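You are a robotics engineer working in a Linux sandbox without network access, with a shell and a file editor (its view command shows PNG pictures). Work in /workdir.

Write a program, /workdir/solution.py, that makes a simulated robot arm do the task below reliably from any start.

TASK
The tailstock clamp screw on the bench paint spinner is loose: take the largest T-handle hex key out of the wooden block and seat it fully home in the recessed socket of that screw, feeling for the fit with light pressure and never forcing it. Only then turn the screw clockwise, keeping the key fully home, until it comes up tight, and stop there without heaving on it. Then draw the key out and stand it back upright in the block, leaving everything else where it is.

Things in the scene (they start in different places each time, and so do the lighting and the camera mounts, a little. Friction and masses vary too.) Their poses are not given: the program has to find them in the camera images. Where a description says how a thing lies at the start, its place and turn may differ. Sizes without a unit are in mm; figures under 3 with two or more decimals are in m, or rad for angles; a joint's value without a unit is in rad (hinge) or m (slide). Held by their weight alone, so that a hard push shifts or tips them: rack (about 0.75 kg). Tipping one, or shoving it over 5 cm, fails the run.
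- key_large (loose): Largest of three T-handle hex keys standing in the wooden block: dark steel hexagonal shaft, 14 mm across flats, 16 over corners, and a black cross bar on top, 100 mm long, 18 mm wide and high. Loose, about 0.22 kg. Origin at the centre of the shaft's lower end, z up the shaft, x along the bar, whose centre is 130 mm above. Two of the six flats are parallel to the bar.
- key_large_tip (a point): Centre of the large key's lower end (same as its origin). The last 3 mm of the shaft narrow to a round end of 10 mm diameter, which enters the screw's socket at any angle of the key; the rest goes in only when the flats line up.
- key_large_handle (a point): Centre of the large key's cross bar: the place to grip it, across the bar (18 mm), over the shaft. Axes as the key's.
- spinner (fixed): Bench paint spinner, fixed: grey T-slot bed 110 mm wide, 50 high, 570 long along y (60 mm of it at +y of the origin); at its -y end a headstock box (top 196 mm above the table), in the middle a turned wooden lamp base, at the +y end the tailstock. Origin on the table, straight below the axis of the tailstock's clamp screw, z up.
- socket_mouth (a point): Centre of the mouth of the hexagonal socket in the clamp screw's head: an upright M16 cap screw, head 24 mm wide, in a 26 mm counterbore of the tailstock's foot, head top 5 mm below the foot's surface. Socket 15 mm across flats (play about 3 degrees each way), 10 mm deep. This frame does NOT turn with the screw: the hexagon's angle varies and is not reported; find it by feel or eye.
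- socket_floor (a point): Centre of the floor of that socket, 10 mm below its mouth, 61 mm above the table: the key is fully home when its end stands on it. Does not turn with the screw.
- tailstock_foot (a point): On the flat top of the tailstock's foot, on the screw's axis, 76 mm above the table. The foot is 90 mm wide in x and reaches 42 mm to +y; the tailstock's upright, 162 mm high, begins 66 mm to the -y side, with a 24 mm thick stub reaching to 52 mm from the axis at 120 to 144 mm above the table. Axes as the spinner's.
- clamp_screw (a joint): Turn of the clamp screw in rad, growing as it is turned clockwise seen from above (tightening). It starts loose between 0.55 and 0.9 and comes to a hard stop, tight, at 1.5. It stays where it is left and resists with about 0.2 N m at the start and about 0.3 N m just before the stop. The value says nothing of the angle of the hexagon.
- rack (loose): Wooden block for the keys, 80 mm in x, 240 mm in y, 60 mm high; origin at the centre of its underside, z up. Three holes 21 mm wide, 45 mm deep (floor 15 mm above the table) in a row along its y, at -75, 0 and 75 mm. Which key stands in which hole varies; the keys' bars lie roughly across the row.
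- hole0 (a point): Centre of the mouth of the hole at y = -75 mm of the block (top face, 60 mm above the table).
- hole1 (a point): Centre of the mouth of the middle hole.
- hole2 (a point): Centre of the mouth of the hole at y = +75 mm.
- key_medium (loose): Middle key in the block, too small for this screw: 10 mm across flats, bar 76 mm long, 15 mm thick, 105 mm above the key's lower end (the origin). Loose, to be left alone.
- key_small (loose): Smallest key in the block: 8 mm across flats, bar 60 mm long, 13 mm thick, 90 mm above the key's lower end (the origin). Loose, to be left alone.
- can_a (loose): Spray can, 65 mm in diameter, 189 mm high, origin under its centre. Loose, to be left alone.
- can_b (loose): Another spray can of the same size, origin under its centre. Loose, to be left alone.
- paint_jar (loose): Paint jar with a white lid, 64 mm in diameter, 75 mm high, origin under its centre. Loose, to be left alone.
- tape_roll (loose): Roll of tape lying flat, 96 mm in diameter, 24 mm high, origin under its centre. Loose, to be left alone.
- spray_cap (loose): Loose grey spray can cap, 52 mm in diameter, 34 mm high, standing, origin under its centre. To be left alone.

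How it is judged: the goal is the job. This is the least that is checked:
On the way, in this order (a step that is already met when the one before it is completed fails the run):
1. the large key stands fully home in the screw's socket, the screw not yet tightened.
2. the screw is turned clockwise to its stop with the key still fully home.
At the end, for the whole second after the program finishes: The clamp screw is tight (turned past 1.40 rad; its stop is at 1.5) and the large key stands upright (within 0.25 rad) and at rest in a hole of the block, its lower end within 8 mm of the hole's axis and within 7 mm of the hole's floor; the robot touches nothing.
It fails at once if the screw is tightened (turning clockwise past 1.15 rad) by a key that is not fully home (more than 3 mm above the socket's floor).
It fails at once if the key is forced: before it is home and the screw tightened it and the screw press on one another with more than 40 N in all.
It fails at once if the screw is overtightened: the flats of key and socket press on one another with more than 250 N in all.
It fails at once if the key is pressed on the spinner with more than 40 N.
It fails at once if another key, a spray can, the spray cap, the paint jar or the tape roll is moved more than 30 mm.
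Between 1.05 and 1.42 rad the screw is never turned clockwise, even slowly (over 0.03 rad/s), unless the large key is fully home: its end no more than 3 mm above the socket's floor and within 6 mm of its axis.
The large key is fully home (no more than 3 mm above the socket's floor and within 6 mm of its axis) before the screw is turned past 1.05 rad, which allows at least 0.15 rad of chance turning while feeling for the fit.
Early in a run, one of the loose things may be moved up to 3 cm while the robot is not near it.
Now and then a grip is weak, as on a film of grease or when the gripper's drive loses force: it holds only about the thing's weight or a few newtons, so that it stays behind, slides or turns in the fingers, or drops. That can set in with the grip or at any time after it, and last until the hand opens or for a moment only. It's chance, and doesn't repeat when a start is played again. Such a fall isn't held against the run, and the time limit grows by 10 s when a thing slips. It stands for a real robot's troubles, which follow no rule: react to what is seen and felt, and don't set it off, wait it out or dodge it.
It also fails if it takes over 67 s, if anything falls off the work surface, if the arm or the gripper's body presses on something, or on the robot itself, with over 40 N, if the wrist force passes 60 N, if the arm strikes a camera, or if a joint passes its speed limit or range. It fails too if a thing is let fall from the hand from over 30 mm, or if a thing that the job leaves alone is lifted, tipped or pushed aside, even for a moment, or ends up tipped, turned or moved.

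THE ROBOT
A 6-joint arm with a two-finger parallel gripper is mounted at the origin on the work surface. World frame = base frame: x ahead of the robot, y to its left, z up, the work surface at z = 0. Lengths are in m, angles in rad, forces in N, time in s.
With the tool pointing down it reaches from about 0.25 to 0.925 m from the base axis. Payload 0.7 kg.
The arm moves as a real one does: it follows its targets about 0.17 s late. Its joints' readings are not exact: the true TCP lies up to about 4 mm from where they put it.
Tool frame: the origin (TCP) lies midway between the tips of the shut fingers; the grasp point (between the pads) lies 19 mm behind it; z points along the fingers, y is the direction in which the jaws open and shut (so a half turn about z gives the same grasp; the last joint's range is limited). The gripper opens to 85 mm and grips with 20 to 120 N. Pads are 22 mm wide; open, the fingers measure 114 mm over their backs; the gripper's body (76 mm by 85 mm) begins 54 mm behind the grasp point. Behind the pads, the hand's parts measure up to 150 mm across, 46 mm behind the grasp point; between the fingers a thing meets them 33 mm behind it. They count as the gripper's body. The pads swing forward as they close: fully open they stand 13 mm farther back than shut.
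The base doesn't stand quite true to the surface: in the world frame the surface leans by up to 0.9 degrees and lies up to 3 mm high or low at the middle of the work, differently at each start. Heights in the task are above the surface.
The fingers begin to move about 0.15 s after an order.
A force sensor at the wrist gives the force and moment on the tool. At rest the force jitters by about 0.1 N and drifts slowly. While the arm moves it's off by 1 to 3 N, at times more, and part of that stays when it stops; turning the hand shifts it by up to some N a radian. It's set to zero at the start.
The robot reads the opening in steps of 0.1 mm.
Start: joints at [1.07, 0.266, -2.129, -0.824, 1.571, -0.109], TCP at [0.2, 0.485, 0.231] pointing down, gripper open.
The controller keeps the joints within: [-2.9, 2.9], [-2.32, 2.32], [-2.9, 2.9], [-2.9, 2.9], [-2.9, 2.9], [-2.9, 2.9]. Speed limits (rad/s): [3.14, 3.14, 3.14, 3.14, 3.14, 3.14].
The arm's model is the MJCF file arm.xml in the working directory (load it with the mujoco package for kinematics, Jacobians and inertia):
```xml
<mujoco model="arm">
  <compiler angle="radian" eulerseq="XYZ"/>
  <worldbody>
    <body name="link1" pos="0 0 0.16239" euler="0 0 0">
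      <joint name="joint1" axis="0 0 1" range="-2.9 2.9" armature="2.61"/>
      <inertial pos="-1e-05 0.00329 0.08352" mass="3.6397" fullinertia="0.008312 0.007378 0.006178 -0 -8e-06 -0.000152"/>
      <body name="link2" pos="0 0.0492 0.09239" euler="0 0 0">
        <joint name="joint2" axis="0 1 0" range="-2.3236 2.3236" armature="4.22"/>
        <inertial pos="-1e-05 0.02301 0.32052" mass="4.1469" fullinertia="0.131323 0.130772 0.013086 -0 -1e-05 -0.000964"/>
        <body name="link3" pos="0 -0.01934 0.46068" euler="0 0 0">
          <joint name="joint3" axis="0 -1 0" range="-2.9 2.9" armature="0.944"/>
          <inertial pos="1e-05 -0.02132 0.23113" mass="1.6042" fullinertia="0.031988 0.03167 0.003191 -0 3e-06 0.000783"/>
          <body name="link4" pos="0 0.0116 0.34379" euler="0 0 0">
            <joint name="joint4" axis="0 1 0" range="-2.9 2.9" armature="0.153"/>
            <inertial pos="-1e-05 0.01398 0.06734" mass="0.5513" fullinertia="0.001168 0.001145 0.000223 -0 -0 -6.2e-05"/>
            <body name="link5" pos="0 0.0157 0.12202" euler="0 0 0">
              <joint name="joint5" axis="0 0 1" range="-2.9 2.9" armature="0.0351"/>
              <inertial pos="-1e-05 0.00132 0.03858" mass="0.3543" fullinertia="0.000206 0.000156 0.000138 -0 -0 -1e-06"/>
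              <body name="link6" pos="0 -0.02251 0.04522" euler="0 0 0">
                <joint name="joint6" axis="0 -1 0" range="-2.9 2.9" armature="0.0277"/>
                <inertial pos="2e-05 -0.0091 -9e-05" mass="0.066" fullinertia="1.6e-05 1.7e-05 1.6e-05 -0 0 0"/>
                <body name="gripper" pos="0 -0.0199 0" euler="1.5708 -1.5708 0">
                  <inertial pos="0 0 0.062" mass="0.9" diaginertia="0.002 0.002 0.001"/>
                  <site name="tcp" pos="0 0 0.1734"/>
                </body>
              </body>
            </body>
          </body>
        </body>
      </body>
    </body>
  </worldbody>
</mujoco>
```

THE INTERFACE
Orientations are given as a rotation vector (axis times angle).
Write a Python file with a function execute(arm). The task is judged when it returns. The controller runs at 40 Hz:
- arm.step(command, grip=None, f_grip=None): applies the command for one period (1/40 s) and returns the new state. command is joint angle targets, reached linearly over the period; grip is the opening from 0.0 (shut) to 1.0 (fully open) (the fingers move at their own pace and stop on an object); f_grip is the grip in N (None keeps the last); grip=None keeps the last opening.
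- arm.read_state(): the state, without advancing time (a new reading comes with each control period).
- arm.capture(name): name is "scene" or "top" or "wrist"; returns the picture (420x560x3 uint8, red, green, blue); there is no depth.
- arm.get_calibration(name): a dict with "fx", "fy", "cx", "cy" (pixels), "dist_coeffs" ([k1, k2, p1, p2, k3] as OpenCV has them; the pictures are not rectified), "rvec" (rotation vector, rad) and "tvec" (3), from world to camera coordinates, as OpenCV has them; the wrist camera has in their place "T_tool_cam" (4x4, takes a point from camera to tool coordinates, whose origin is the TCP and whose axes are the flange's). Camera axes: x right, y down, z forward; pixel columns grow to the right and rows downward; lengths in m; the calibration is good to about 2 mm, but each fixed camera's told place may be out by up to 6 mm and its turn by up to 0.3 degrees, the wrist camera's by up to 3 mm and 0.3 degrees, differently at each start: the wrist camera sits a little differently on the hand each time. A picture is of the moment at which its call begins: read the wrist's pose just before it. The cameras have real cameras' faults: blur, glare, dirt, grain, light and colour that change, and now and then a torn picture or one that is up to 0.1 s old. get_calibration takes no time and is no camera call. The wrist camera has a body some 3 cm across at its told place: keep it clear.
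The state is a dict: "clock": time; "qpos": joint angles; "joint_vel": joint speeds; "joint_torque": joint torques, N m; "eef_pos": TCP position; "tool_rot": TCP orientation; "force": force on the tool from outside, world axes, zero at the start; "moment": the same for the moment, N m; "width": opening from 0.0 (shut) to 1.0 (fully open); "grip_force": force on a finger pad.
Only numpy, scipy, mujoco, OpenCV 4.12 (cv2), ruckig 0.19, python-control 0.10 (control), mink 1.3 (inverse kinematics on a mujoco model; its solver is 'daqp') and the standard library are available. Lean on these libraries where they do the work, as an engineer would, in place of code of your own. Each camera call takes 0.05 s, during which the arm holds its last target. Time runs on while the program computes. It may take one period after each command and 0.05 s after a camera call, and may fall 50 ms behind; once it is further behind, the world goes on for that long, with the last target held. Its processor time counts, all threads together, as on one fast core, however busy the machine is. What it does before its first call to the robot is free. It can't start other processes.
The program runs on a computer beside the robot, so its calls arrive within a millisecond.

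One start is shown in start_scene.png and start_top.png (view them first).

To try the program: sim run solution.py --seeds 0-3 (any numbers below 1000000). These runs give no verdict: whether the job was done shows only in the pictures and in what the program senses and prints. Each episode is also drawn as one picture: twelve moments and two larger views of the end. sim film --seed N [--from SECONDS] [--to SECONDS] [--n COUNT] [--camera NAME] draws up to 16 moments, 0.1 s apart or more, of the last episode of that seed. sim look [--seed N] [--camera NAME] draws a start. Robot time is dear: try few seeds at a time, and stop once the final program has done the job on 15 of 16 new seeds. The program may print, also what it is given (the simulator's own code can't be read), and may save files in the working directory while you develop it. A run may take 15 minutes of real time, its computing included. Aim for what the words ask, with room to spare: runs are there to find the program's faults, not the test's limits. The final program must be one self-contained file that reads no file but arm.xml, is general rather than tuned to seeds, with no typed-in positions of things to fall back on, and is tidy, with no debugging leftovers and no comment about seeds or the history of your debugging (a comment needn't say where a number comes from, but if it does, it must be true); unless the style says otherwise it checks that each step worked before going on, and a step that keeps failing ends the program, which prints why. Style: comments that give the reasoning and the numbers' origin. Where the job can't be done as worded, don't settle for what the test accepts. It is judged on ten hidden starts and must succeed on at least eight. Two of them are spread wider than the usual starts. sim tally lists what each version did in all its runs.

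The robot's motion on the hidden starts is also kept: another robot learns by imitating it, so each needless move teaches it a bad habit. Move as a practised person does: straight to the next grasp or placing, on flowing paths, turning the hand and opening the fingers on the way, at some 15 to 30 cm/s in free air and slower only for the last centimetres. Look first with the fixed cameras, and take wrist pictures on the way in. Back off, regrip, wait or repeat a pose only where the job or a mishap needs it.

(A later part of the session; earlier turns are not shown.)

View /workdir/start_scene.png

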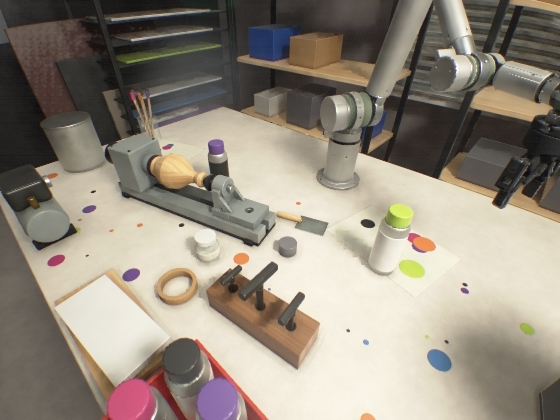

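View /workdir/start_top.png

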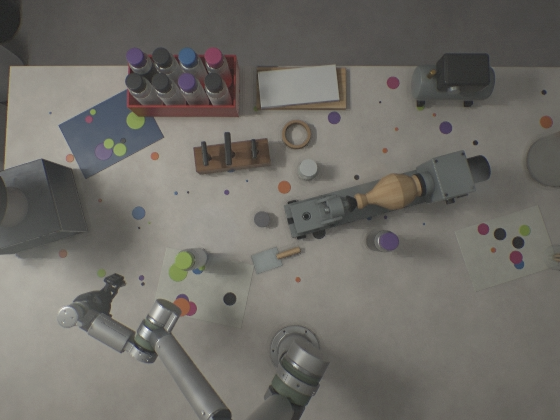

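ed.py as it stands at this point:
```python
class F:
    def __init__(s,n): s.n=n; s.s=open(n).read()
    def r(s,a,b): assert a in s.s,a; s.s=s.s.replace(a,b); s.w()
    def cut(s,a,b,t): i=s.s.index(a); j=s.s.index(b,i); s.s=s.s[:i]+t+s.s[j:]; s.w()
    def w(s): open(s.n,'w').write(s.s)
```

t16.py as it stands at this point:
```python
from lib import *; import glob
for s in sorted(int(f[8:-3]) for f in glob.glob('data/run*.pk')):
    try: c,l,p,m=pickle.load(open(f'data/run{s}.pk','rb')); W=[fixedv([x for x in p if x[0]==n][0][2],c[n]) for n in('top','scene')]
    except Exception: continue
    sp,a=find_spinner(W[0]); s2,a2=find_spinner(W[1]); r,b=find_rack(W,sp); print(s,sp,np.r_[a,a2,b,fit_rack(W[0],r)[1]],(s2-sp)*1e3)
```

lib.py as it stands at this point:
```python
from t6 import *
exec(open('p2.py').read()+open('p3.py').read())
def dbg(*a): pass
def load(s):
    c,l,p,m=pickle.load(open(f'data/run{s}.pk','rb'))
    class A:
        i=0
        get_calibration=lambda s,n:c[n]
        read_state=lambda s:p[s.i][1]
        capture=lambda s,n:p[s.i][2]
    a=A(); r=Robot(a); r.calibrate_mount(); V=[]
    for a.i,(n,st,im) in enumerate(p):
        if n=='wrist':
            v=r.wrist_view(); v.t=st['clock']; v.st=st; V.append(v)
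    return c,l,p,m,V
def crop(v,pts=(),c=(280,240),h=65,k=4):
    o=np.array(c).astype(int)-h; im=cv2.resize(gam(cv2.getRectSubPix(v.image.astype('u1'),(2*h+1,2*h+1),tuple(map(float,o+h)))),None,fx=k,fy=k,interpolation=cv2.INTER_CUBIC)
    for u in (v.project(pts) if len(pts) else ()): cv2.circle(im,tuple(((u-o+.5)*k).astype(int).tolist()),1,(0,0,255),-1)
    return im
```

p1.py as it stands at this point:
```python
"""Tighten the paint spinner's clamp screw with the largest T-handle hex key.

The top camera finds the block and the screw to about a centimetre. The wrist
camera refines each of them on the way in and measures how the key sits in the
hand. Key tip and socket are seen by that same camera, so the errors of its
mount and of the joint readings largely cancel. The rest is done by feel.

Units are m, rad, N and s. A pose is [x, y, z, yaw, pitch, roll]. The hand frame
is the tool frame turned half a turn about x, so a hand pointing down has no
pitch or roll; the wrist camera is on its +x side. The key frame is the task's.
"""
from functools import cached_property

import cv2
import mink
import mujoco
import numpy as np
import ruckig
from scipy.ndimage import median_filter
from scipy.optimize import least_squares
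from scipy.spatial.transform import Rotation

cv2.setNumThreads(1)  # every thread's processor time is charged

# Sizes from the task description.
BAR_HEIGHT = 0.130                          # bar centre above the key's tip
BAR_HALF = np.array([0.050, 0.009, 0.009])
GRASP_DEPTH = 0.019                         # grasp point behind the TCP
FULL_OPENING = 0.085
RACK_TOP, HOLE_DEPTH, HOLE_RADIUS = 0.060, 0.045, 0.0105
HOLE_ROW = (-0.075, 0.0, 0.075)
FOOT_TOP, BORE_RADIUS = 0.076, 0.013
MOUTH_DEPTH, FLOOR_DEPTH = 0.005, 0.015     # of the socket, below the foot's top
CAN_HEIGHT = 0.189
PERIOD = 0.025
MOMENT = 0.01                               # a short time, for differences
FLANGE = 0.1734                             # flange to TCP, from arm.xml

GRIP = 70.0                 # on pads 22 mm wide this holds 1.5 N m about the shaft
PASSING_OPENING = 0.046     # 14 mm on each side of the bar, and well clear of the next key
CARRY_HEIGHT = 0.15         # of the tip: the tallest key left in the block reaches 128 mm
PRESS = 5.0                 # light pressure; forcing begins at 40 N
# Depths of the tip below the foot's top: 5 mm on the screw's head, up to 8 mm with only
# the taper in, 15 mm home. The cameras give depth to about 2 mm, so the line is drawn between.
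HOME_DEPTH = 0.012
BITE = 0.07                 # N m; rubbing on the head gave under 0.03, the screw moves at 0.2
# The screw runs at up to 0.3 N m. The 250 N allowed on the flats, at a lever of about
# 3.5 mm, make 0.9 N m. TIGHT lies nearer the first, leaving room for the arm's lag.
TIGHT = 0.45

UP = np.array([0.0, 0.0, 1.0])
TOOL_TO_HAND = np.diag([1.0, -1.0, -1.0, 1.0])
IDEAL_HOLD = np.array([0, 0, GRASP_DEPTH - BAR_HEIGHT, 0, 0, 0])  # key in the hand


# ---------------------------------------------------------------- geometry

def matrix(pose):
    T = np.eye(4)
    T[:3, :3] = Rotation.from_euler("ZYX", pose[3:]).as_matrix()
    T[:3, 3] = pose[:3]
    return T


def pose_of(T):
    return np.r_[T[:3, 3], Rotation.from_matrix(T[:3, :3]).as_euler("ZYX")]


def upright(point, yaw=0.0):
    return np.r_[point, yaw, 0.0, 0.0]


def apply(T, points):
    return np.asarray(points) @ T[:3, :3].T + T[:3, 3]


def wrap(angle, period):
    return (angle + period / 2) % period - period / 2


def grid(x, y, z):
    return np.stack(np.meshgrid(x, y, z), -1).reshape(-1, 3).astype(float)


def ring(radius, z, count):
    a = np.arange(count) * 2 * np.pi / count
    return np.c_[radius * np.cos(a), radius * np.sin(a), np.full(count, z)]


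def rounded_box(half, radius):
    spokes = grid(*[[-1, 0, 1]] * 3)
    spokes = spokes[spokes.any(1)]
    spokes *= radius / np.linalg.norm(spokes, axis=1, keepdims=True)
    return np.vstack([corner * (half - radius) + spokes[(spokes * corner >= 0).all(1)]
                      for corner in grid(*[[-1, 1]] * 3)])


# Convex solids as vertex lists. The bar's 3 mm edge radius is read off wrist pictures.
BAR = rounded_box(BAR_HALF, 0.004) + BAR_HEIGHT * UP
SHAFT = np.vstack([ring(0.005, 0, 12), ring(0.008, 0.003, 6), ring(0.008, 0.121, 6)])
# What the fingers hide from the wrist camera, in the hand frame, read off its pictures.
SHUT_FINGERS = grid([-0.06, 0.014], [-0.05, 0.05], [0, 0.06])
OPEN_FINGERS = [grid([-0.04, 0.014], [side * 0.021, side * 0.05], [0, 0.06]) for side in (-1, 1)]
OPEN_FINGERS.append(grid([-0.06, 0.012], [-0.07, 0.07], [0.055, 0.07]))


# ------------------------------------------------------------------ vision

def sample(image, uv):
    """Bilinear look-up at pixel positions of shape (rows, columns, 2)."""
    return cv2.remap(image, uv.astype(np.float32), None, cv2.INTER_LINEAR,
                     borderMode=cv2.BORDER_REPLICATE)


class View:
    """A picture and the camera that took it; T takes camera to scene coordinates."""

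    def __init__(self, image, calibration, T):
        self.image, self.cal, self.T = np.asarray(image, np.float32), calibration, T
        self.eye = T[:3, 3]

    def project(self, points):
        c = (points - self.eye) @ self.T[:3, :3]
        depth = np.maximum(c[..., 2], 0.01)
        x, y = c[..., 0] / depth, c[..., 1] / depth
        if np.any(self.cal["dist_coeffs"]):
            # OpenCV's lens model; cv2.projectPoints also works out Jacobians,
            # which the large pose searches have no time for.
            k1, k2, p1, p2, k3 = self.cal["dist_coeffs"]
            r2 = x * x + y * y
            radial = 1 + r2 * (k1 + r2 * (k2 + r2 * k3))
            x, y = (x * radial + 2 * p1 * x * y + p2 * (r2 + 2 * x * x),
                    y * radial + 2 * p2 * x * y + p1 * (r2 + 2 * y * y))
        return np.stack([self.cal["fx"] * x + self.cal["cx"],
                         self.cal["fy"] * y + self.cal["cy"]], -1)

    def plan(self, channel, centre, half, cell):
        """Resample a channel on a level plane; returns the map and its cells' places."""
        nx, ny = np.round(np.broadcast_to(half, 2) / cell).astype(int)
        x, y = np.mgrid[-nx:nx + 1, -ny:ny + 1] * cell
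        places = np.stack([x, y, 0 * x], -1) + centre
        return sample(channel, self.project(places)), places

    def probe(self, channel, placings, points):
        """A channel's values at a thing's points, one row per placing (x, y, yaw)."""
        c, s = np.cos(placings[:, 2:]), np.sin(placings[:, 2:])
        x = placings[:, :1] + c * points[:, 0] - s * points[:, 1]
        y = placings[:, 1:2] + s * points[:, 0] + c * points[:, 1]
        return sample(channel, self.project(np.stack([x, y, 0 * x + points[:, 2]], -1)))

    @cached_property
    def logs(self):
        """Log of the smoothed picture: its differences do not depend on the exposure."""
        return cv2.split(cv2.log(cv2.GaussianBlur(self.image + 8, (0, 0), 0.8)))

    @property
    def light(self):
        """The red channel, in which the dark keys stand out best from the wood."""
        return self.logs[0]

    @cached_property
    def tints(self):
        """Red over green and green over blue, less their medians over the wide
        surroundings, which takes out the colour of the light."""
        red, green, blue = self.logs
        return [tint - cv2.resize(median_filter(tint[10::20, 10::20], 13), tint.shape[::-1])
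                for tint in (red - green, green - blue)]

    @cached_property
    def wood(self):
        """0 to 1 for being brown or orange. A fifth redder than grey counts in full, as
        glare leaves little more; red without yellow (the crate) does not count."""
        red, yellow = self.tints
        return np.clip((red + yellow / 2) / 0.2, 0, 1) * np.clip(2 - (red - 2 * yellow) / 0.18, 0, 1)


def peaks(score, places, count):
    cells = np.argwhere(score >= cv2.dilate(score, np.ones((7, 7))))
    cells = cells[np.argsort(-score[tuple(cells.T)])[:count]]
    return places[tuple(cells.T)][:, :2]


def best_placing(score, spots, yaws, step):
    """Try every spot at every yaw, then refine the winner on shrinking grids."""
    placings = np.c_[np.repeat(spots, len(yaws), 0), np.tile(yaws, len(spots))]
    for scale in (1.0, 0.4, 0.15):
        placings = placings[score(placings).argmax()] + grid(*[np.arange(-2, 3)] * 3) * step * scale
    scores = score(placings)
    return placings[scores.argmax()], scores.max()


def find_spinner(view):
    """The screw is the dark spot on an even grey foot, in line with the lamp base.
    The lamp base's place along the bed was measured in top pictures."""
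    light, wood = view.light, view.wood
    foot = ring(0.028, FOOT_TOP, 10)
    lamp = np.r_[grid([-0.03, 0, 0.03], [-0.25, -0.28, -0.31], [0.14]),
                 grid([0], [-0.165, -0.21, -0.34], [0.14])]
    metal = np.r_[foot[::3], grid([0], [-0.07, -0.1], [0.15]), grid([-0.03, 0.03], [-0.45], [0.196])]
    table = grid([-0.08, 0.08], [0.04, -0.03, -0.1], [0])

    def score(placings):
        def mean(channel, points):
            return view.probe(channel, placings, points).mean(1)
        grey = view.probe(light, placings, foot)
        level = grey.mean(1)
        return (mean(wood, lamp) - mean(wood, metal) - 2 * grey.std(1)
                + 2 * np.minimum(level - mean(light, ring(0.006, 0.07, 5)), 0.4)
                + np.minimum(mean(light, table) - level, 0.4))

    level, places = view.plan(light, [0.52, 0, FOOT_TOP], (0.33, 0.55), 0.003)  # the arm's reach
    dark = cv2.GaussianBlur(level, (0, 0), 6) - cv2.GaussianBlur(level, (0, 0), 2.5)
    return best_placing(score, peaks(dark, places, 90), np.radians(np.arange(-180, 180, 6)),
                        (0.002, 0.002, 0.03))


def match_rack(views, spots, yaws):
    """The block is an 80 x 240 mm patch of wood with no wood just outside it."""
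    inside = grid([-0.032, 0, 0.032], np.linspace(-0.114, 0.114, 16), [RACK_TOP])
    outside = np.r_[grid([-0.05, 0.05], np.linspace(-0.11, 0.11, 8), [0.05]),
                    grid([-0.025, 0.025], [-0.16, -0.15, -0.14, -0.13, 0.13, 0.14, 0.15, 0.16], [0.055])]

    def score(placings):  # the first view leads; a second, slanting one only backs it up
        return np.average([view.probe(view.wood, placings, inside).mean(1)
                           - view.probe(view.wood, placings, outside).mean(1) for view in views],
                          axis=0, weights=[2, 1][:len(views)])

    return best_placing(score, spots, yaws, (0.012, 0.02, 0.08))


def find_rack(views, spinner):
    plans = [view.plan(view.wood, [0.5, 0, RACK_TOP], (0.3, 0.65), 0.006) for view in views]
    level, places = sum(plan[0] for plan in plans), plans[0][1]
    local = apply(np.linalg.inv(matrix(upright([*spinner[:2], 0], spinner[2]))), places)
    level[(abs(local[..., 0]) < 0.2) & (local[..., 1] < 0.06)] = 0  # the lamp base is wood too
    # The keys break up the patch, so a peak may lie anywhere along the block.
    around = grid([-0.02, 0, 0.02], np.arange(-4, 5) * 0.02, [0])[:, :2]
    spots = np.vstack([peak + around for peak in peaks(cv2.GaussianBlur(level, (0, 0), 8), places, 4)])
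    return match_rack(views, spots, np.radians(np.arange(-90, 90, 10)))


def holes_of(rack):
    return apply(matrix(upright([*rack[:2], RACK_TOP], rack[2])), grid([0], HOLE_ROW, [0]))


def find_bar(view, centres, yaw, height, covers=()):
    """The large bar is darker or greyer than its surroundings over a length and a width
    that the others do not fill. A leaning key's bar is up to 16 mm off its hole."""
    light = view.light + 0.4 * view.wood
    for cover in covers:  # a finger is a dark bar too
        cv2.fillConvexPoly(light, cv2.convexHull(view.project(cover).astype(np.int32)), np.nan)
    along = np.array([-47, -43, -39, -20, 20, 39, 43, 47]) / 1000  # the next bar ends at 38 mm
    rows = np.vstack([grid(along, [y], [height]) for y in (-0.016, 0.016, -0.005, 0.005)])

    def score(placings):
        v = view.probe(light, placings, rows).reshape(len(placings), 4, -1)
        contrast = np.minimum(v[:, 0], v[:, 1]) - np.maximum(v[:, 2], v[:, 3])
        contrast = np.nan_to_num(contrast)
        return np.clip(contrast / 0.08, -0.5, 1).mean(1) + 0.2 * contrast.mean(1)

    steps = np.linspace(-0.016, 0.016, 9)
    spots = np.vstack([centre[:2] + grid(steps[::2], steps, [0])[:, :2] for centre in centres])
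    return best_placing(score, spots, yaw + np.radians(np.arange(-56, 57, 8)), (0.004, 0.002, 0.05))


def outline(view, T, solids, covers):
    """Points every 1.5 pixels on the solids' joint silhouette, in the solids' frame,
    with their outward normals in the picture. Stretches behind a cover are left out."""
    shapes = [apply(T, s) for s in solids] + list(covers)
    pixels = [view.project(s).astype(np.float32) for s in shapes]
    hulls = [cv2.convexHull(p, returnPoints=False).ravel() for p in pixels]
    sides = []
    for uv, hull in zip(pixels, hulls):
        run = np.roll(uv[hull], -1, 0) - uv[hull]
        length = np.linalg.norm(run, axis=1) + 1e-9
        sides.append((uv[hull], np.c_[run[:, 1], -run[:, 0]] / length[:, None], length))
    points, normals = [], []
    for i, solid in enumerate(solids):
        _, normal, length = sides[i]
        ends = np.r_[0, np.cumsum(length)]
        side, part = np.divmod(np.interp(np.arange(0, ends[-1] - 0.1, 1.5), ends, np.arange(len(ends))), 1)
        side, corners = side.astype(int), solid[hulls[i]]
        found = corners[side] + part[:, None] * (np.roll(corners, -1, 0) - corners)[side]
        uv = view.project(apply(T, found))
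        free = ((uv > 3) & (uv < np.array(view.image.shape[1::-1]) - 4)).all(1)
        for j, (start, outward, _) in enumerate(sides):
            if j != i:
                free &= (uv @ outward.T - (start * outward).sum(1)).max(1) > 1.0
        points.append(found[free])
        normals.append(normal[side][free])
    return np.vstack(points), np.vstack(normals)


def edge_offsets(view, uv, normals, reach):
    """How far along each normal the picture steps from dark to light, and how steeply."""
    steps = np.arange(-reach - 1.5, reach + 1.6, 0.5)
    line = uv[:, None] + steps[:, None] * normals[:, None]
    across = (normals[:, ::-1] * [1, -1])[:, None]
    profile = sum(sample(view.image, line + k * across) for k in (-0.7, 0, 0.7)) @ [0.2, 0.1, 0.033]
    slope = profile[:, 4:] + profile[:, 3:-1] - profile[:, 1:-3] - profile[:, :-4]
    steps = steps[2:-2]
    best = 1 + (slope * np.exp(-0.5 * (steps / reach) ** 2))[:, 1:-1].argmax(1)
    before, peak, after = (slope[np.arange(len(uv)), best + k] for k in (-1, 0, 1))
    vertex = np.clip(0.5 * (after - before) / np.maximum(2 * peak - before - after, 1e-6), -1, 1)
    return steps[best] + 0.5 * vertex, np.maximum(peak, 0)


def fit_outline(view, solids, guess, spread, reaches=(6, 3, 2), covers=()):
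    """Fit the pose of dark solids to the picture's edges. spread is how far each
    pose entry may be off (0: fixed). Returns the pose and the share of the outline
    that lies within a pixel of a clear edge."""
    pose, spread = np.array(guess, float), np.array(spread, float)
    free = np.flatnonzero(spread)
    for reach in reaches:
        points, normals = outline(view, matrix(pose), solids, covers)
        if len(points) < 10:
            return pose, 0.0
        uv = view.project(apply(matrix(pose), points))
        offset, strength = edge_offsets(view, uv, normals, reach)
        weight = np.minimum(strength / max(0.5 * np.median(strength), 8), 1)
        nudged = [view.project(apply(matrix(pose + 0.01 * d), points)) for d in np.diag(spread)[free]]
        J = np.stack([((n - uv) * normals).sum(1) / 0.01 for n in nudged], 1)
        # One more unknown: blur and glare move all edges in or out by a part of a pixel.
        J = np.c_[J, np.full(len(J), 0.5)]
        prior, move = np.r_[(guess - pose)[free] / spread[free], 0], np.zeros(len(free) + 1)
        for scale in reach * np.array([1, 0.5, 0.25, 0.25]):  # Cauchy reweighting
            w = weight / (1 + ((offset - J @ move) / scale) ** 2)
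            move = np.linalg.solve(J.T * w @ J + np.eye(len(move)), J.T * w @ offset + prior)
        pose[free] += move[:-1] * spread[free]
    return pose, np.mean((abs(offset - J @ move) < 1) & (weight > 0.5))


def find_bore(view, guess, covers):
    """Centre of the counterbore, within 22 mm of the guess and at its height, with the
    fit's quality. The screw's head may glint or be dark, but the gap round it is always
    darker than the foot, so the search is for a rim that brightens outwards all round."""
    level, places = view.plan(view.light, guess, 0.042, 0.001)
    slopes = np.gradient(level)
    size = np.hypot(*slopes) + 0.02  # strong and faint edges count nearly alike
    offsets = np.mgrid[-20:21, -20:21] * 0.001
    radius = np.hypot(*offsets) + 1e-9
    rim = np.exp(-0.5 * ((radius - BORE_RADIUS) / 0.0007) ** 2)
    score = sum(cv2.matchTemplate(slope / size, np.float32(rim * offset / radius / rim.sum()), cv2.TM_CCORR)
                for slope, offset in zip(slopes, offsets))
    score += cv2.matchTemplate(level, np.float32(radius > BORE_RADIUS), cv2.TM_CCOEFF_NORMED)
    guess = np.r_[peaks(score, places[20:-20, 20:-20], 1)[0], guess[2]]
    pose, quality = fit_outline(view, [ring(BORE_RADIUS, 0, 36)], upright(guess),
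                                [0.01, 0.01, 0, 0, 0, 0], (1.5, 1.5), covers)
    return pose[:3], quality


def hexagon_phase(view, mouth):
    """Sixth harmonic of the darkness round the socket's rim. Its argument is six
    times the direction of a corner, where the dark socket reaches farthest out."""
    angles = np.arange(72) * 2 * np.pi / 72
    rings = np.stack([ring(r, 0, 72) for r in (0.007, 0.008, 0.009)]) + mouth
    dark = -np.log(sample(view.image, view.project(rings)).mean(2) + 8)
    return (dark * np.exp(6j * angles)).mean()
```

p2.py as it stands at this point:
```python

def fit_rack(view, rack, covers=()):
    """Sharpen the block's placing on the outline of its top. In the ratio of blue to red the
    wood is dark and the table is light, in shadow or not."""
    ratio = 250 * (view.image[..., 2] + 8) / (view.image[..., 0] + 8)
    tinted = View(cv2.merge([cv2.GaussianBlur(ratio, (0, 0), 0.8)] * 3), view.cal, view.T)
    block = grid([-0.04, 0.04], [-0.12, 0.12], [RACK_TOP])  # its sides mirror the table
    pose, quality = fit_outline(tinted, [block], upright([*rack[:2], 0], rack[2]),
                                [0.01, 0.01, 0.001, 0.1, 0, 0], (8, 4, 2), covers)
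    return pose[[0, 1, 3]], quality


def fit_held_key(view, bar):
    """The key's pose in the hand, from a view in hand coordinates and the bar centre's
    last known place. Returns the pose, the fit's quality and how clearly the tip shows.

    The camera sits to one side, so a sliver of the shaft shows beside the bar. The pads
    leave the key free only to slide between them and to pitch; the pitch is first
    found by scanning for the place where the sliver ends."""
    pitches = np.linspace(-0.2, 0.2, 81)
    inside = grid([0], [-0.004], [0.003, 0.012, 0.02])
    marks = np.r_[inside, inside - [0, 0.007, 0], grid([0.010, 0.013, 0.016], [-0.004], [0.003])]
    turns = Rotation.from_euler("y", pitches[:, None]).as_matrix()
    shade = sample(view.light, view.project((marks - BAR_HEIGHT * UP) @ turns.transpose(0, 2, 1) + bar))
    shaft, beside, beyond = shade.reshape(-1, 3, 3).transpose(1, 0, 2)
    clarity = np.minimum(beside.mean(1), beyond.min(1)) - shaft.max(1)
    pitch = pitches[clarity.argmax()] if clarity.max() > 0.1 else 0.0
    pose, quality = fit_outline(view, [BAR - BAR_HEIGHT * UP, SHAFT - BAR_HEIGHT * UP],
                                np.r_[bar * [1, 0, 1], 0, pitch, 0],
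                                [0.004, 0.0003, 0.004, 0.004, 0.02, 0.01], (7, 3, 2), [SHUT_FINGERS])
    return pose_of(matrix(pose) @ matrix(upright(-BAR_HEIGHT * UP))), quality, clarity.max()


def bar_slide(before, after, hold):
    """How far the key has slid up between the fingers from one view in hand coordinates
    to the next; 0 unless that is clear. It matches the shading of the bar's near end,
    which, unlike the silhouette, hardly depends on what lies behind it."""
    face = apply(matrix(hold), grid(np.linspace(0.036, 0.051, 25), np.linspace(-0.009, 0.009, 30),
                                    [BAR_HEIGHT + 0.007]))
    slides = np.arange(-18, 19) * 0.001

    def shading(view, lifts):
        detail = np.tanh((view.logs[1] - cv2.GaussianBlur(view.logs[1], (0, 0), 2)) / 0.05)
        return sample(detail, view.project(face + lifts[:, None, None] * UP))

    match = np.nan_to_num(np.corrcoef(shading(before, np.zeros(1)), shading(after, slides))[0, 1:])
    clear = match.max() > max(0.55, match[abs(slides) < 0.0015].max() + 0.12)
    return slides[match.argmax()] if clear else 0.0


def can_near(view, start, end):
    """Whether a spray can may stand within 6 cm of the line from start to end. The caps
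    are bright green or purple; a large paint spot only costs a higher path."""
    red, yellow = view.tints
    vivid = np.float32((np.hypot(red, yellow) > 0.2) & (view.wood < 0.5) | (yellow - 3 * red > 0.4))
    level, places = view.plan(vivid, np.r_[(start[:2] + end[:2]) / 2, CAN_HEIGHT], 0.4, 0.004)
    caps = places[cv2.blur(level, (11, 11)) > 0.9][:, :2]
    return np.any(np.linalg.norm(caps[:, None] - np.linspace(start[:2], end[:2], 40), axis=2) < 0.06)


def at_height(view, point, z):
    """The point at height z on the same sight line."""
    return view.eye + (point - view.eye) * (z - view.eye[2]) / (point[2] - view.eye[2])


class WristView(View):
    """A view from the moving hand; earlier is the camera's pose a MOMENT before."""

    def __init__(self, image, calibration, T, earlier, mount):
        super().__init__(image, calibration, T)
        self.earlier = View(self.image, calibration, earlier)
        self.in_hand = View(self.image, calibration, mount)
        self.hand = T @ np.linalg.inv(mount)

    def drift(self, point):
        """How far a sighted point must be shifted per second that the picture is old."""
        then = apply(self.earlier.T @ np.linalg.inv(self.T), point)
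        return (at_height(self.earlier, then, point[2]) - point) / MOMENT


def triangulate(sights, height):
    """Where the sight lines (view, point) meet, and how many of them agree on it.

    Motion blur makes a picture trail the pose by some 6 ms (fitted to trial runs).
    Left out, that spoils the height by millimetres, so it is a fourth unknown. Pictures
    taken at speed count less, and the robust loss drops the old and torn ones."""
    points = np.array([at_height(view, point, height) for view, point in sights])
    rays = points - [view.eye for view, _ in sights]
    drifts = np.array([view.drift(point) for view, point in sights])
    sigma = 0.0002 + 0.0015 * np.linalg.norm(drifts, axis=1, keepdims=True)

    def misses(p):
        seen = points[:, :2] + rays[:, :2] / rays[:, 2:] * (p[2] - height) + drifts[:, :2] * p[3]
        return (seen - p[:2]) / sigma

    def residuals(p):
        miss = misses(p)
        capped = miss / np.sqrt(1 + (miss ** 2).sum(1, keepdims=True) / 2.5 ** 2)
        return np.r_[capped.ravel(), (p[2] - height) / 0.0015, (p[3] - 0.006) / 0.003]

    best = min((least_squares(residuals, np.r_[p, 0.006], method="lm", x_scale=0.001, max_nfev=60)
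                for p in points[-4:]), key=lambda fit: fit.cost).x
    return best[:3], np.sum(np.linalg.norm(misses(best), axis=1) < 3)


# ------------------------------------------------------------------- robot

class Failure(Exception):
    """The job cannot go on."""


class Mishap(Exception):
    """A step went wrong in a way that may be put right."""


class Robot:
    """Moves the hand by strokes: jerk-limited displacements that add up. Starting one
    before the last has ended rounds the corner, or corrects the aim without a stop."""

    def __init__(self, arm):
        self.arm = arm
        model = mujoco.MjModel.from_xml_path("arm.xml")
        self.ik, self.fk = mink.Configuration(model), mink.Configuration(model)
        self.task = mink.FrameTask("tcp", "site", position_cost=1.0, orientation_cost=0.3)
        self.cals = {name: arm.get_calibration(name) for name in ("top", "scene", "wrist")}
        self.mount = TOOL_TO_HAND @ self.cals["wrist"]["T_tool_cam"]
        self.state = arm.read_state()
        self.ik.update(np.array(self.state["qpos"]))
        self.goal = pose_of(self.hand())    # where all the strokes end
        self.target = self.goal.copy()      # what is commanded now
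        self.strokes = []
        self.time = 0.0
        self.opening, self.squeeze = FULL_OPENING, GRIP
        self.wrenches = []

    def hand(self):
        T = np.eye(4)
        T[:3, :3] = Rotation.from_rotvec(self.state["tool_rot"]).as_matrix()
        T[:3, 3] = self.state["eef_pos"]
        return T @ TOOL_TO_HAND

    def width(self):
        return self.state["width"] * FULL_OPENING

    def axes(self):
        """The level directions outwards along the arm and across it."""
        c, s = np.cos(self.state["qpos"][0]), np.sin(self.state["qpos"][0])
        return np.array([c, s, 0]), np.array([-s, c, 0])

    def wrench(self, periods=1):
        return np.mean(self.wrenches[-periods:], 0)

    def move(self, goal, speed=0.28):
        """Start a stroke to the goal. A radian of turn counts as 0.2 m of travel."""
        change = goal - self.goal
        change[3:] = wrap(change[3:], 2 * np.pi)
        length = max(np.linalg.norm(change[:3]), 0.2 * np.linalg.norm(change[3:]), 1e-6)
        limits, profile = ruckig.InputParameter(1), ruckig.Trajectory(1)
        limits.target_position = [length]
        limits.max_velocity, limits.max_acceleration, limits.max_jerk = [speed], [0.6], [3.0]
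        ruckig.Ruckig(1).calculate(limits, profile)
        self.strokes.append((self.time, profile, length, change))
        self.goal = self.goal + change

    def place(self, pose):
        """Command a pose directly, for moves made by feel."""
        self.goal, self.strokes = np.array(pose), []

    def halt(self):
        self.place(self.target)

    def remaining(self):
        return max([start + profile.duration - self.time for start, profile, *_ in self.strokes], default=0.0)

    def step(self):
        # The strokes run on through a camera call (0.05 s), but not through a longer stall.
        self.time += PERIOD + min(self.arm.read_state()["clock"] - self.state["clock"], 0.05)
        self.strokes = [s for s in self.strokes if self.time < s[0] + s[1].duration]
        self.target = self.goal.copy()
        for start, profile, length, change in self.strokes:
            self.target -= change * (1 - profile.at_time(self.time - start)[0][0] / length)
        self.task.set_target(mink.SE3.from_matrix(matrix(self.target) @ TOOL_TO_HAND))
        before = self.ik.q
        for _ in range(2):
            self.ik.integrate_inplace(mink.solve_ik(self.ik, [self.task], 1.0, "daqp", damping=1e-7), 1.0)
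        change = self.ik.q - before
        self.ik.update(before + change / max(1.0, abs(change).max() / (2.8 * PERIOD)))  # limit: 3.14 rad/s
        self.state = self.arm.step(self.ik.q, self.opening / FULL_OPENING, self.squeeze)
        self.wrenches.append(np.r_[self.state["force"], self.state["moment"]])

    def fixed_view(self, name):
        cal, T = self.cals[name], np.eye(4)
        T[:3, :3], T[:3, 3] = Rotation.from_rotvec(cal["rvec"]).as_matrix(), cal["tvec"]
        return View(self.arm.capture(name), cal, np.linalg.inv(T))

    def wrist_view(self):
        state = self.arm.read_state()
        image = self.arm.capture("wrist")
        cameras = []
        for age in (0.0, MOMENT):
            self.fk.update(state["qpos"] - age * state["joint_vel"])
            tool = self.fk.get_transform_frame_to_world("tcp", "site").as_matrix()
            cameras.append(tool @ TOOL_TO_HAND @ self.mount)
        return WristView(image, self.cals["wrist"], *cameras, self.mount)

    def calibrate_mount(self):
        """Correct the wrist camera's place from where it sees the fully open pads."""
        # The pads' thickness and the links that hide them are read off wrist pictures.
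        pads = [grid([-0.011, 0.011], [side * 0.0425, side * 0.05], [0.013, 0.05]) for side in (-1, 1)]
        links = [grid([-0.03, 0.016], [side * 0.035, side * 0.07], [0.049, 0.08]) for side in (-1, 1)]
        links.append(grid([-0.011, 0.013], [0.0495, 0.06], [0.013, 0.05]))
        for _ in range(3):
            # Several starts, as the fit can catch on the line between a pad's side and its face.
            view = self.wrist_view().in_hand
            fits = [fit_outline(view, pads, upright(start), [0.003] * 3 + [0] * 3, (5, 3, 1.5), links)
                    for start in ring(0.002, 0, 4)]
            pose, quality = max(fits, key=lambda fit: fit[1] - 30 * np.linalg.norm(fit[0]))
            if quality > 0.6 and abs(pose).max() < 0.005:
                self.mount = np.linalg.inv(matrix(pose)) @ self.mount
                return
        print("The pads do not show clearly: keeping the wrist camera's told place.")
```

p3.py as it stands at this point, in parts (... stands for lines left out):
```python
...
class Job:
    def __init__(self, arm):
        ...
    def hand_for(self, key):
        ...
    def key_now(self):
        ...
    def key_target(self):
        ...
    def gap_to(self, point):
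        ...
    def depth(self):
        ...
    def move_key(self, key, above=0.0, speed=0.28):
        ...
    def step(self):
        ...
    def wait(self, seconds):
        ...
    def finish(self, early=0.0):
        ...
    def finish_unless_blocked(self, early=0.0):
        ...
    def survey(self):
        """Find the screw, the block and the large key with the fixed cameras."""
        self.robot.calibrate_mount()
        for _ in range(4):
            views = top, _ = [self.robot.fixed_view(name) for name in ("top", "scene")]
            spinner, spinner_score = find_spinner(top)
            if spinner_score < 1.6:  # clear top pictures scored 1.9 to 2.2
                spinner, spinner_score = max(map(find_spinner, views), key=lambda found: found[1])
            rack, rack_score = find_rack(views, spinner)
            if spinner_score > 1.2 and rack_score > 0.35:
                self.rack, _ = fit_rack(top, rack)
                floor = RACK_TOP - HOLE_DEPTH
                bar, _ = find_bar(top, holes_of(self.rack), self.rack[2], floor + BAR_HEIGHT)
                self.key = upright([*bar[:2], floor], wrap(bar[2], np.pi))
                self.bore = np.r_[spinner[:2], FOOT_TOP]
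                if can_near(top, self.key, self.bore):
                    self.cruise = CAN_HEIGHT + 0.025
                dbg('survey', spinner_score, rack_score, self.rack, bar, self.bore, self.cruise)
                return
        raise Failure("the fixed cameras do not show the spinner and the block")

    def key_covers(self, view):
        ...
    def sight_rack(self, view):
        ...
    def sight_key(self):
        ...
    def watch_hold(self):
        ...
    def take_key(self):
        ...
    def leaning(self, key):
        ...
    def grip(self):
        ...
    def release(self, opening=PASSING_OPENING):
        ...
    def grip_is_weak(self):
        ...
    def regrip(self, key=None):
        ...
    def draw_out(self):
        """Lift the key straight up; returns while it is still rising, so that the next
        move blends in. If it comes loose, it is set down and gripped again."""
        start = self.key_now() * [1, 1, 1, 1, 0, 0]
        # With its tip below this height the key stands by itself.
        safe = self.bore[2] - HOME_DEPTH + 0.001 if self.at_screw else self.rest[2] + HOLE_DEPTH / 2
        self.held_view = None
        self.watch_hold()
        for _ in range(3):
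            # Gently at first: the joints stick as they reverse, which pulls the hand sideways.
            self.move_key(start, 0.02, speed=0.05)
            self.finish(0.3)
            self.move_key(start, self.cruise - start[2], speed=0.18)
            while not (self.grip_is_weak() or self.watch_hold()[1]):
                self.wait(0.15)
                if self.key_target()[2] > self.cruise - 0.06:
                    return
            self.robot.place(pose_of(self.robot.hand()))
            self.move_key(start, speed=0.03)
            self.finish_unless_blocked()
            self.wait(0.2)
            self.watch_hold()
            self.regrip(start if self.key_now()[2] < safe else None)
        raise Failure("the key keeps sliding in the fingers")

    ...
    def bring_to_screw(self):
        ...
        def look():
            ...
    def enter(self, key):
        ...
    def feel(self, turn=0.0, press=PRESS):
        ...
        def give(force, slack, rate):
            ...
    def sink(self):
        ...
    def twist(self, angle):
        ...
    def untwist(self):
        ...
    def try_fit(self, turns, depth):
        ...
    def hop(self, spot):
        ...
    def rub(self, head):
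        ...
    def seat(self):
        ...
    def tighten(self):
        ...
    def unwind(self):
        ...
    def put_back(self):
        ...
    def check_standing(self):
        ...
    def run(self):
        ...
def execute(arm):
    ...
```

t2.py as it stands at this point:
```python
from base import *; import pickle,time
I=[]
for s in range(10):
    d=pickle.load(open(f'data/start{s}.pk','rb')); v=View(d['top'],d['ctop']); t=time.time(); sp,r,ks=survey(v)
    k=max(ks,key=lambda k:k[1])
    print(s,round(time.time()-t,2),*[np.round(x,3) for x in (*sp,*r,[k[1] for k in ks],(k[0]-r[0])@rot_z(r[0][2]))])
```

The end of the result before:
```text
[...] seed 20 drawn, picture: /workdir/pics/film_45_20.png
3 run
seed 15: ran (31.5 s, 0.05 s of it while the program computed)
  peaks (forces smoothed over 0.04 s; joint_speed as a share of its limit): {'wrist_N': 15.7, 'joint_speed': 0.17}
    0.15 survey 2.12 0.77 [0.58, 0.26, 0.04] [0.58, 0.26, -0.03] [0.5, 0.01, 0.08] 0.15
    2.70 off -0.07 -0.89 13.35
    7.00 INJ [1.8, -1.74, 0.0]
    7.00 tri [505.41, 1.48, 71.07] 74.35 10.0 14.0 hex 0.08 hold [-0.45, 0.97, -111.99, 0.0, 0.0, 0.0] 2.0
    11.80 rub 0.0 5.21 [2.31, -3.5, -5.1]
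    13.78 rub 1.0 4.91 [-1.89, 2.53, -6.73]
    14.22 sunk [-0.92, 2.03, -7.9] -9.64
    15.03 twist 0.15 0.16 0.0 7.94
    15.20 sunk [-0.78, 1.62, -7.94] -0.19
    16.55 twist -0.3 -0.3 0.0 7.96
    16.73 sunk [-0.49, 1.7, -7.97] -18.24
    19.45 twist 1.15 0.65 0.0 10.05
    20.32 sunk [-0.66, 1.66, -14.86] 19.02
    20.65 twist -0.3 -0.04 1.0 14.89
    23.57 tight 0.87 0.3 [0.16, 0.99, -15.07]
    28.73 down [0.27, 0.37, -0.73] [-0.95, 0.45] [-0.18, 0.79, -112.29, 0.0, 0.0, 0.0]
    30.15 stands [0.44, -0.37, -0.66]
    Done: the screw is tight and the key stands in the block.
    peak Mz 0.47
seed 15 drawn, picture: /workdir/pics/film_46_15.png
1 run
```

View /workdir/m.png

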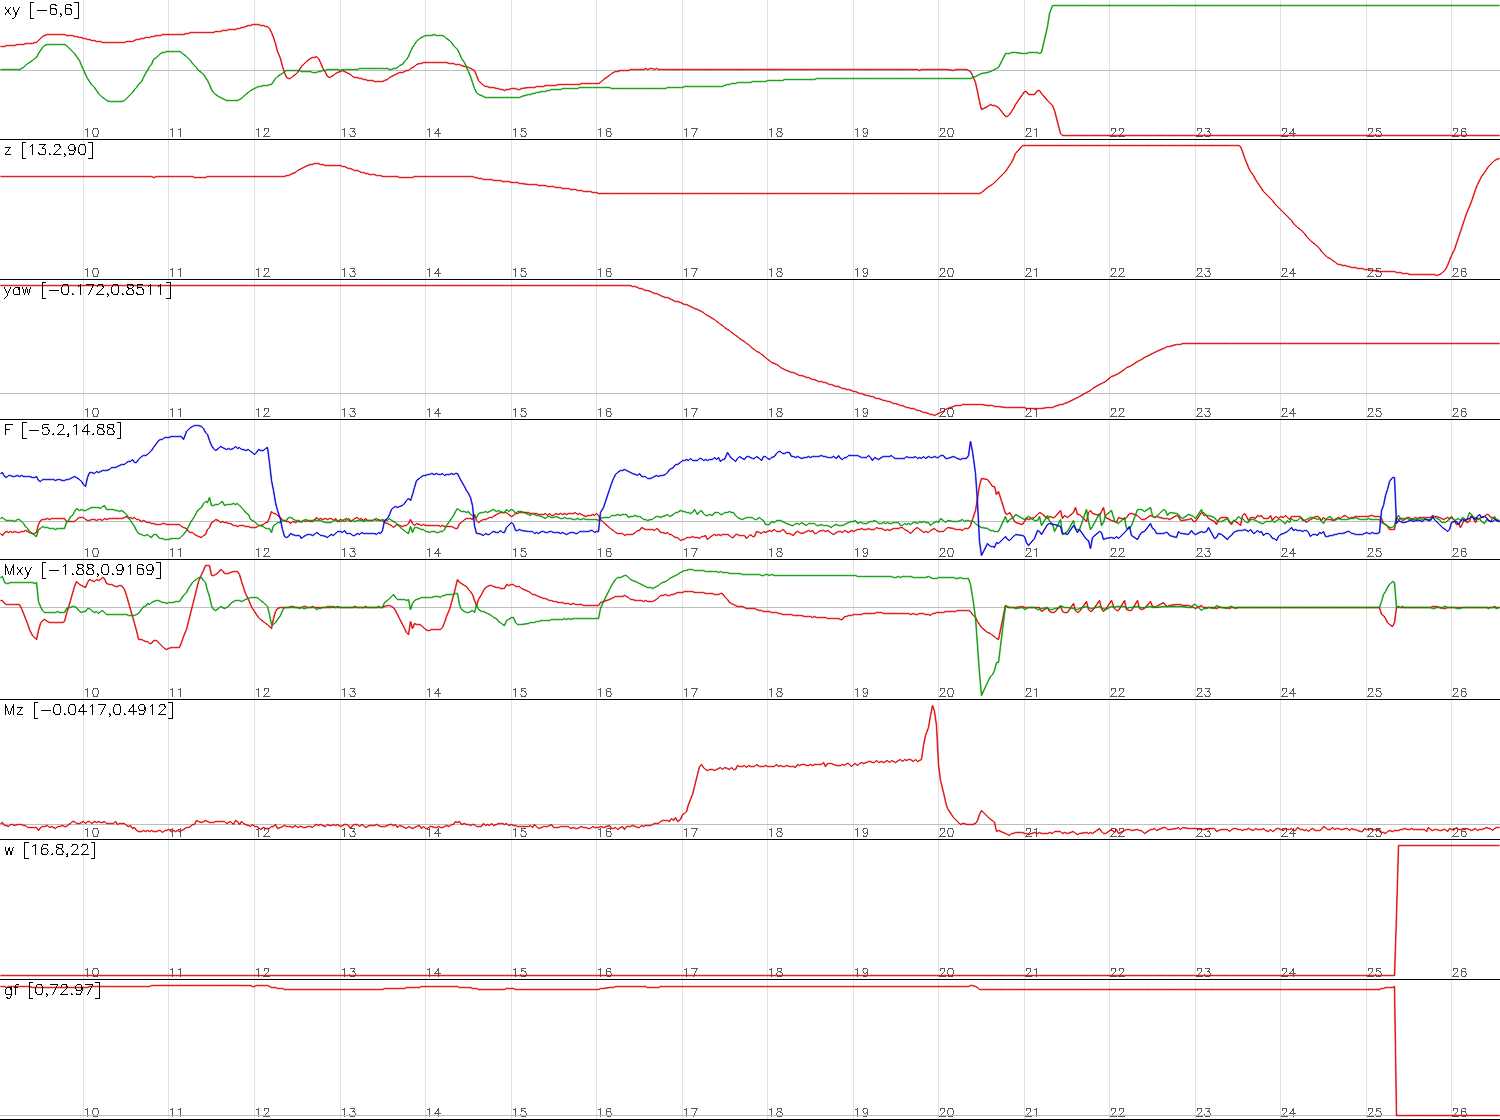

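```bash
cd /workdir; python - <<'E'
from ed import F
f=F('p1.py'); f.r("HOME_DEPTH = 0.0125","HOME_DEPTH = 0.0115")
f.r("def find_spinner(view):","def find_spinner(view, other):")
f.r("The lamp base's place along the bed was measured in top pictures.","The lamp base's place along the bed was measured in top pictures; the other view\n    must show wood there too.")
f.r("                - np.clip(mean(light, body)","                + 0.5 * (other.probe(other.wood, placings, lamp).mean(1) - 1)\n                - np.clip(mean(light, body)")
f=F('p2.py'); f.r("points[-4:]","points[-3:]"); f.r("max_nfev=60","max_nfev=40")
f=F('p3.py'); f.r("views = top, _ =","views = top, scene ="); f.r("find_spinner(top)\n","find_spinner(top, scene)\n")
f.cut("            if spinner_score < 1.6","            rack, rack_score",'''            if spinner_score < 1.3:  # usable top pictures scored 1.7 to 2.2 in trials
                spinner, spinner_score = find_spinner(scene, top)
''')
f.r("HOME_DEPTH + 0.001 if","HOME_DEPTH if")
E
python t16.py 2>&1 | tail -1; mkdir -p lk; for s in $(seq 100 139); do for c in top scene; do mv $(sim look --seed $s --camera $c | awk '{print $NF}') lk/${c}_$s.png; done; done
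cat > t17.py <<'E'
from lib import *
D=[pickle.load(open(f'data/start{s}.pk','rb')) for s in range(10)]; C={}
for n in('top','scene'): C[n]=dict(D[0]['c'+n],**{k:np.mean([d['c'+n][k] for d in D],0) for k in('rvec','tvec')})
I=[]
for s in range(100,140):
    W=[fixedv(cv2.imread(f'lk/{n}_{s}.png')[...,::-1].copy(),C[n]) for n in('top','scene')]; v=W[0]
    sp,a=find_spinner(*W); r,b=find_rack(W,sp); r,q=fit_rack(v,r); k,c=find_bar(v,holes_of(r),r[2],.145)
    print(s,np.r_[sp[2],a,b,q,c],can_near(v,k,sp),can_near(v,np.array([.27,.1]),np.array([.27,-.5])))
    im=gam(v.image); P=lambda x:tuple(v.project(x).round().astype(int).tolist()); cv2.circle(im,P(np.r_[sp[:2],.076]),8,(0,0,255)); T=matrix(upright([*k[:2],.145],k[2])); cv2.line(im,P(apply(T,[-.05,0,0])),P(apply(T,[.05,0,0])),(0,255,0)); I.append(im[120:280,110:400])
mont(I,6)
E
python t17.py
```

View /workdir/m.png

```text
TypeError: find_spinner() missing 1 required positional argument: 'other'
100 [0.05 1.7  0.68 0.93 1.09] False True
101 [0.14 1.98 0.73 0.95 1.13] False False
102 [0.08 2.04 0.75 0.91 1.1 ] False True
103 [0.25 1.99 0.7  0.81 1.06] False True
104 [-0.07  2.12  0.67  0.69  1.13] False True
105 [0.13 2.08 0.65 0.94 1.12] False False
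106 [0.1  1.89 0.68 0.95 1.11] False False
107 [0.18 1.87 0.76 0.81 1.12] False True
108 [0.03 2.08 0.49 0.9  0.92] False True
109 [0.03 2.14 0.78 0.97 1.12] False False
110 [0.12 2.16 0.68 0.95 1.07] False True
111 [0.15 2.14 0.64 0.92 1.09] False True
112 [-0.1   1.88  0.74  0.92  1.11] False True
113 [0.2  2.02 0.63 0.87 1.1 ] False True
114 [0.14 2.03 0.72 0.95 1.12] False True
115 [0.28 2.03 0.72 0.95 1.13] False False
116 [0.33 1.62 0.6  0.88 1.13] False False
117 [0.13 2.1  0.6  0.85 1.14] False True
118 [0.   1.79 0.65 0.89 1.12] False False
119 [-0.04  1.91  0.51  0.87  1.12] False True
120 [0.19 2.15 0.69 0.96 1.12] False False
121 [0.14 2.19 0.6  0.92 0.96] False True
122 [-0.03  1.87  0.6   0.93  1.1 ] False False
123 [0.03 1.3  0.68 0.93 1.09] False False
124 [0.19 2.07 0.65 0.95 1.1 ] False True
125 [0.   1.78 0.49 0.7  1.07] False False
126 [0.28 1.98 0.72 0.95 1.12] False False
127 [0.3  1.76 0.47 0.93 1.01] False False
128 [0.04 1.77 0.79 0.95 1.1 ] False True
129 [0.28 2.12 0.62 0.95 1.09] False True
130 [0.1  1.91 0.7  0.93 1.11] False True
131 [0.06 2.11 0.72 0.83 1.11] False False
132 [0.33 1.99 0.68 0.94 1.11] False False
133 [0.18 1.96 0.61 0.87 1.07] False False
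134 [0.25 1.99 0.6  0.96 1.1 ] False False
135 [0.36 1.9  0.7  0.92 1.13] False False
136 [0.09 1.99 0.72 0.98 1.14] False False
137 [0.14 1.99 0.64 0.95 1.1 ] False False
138 [0.32 2.07 0.73 0.98 1.13] False False
139 [-0.06  2.18  0.75  0.94  1.11] False True
```

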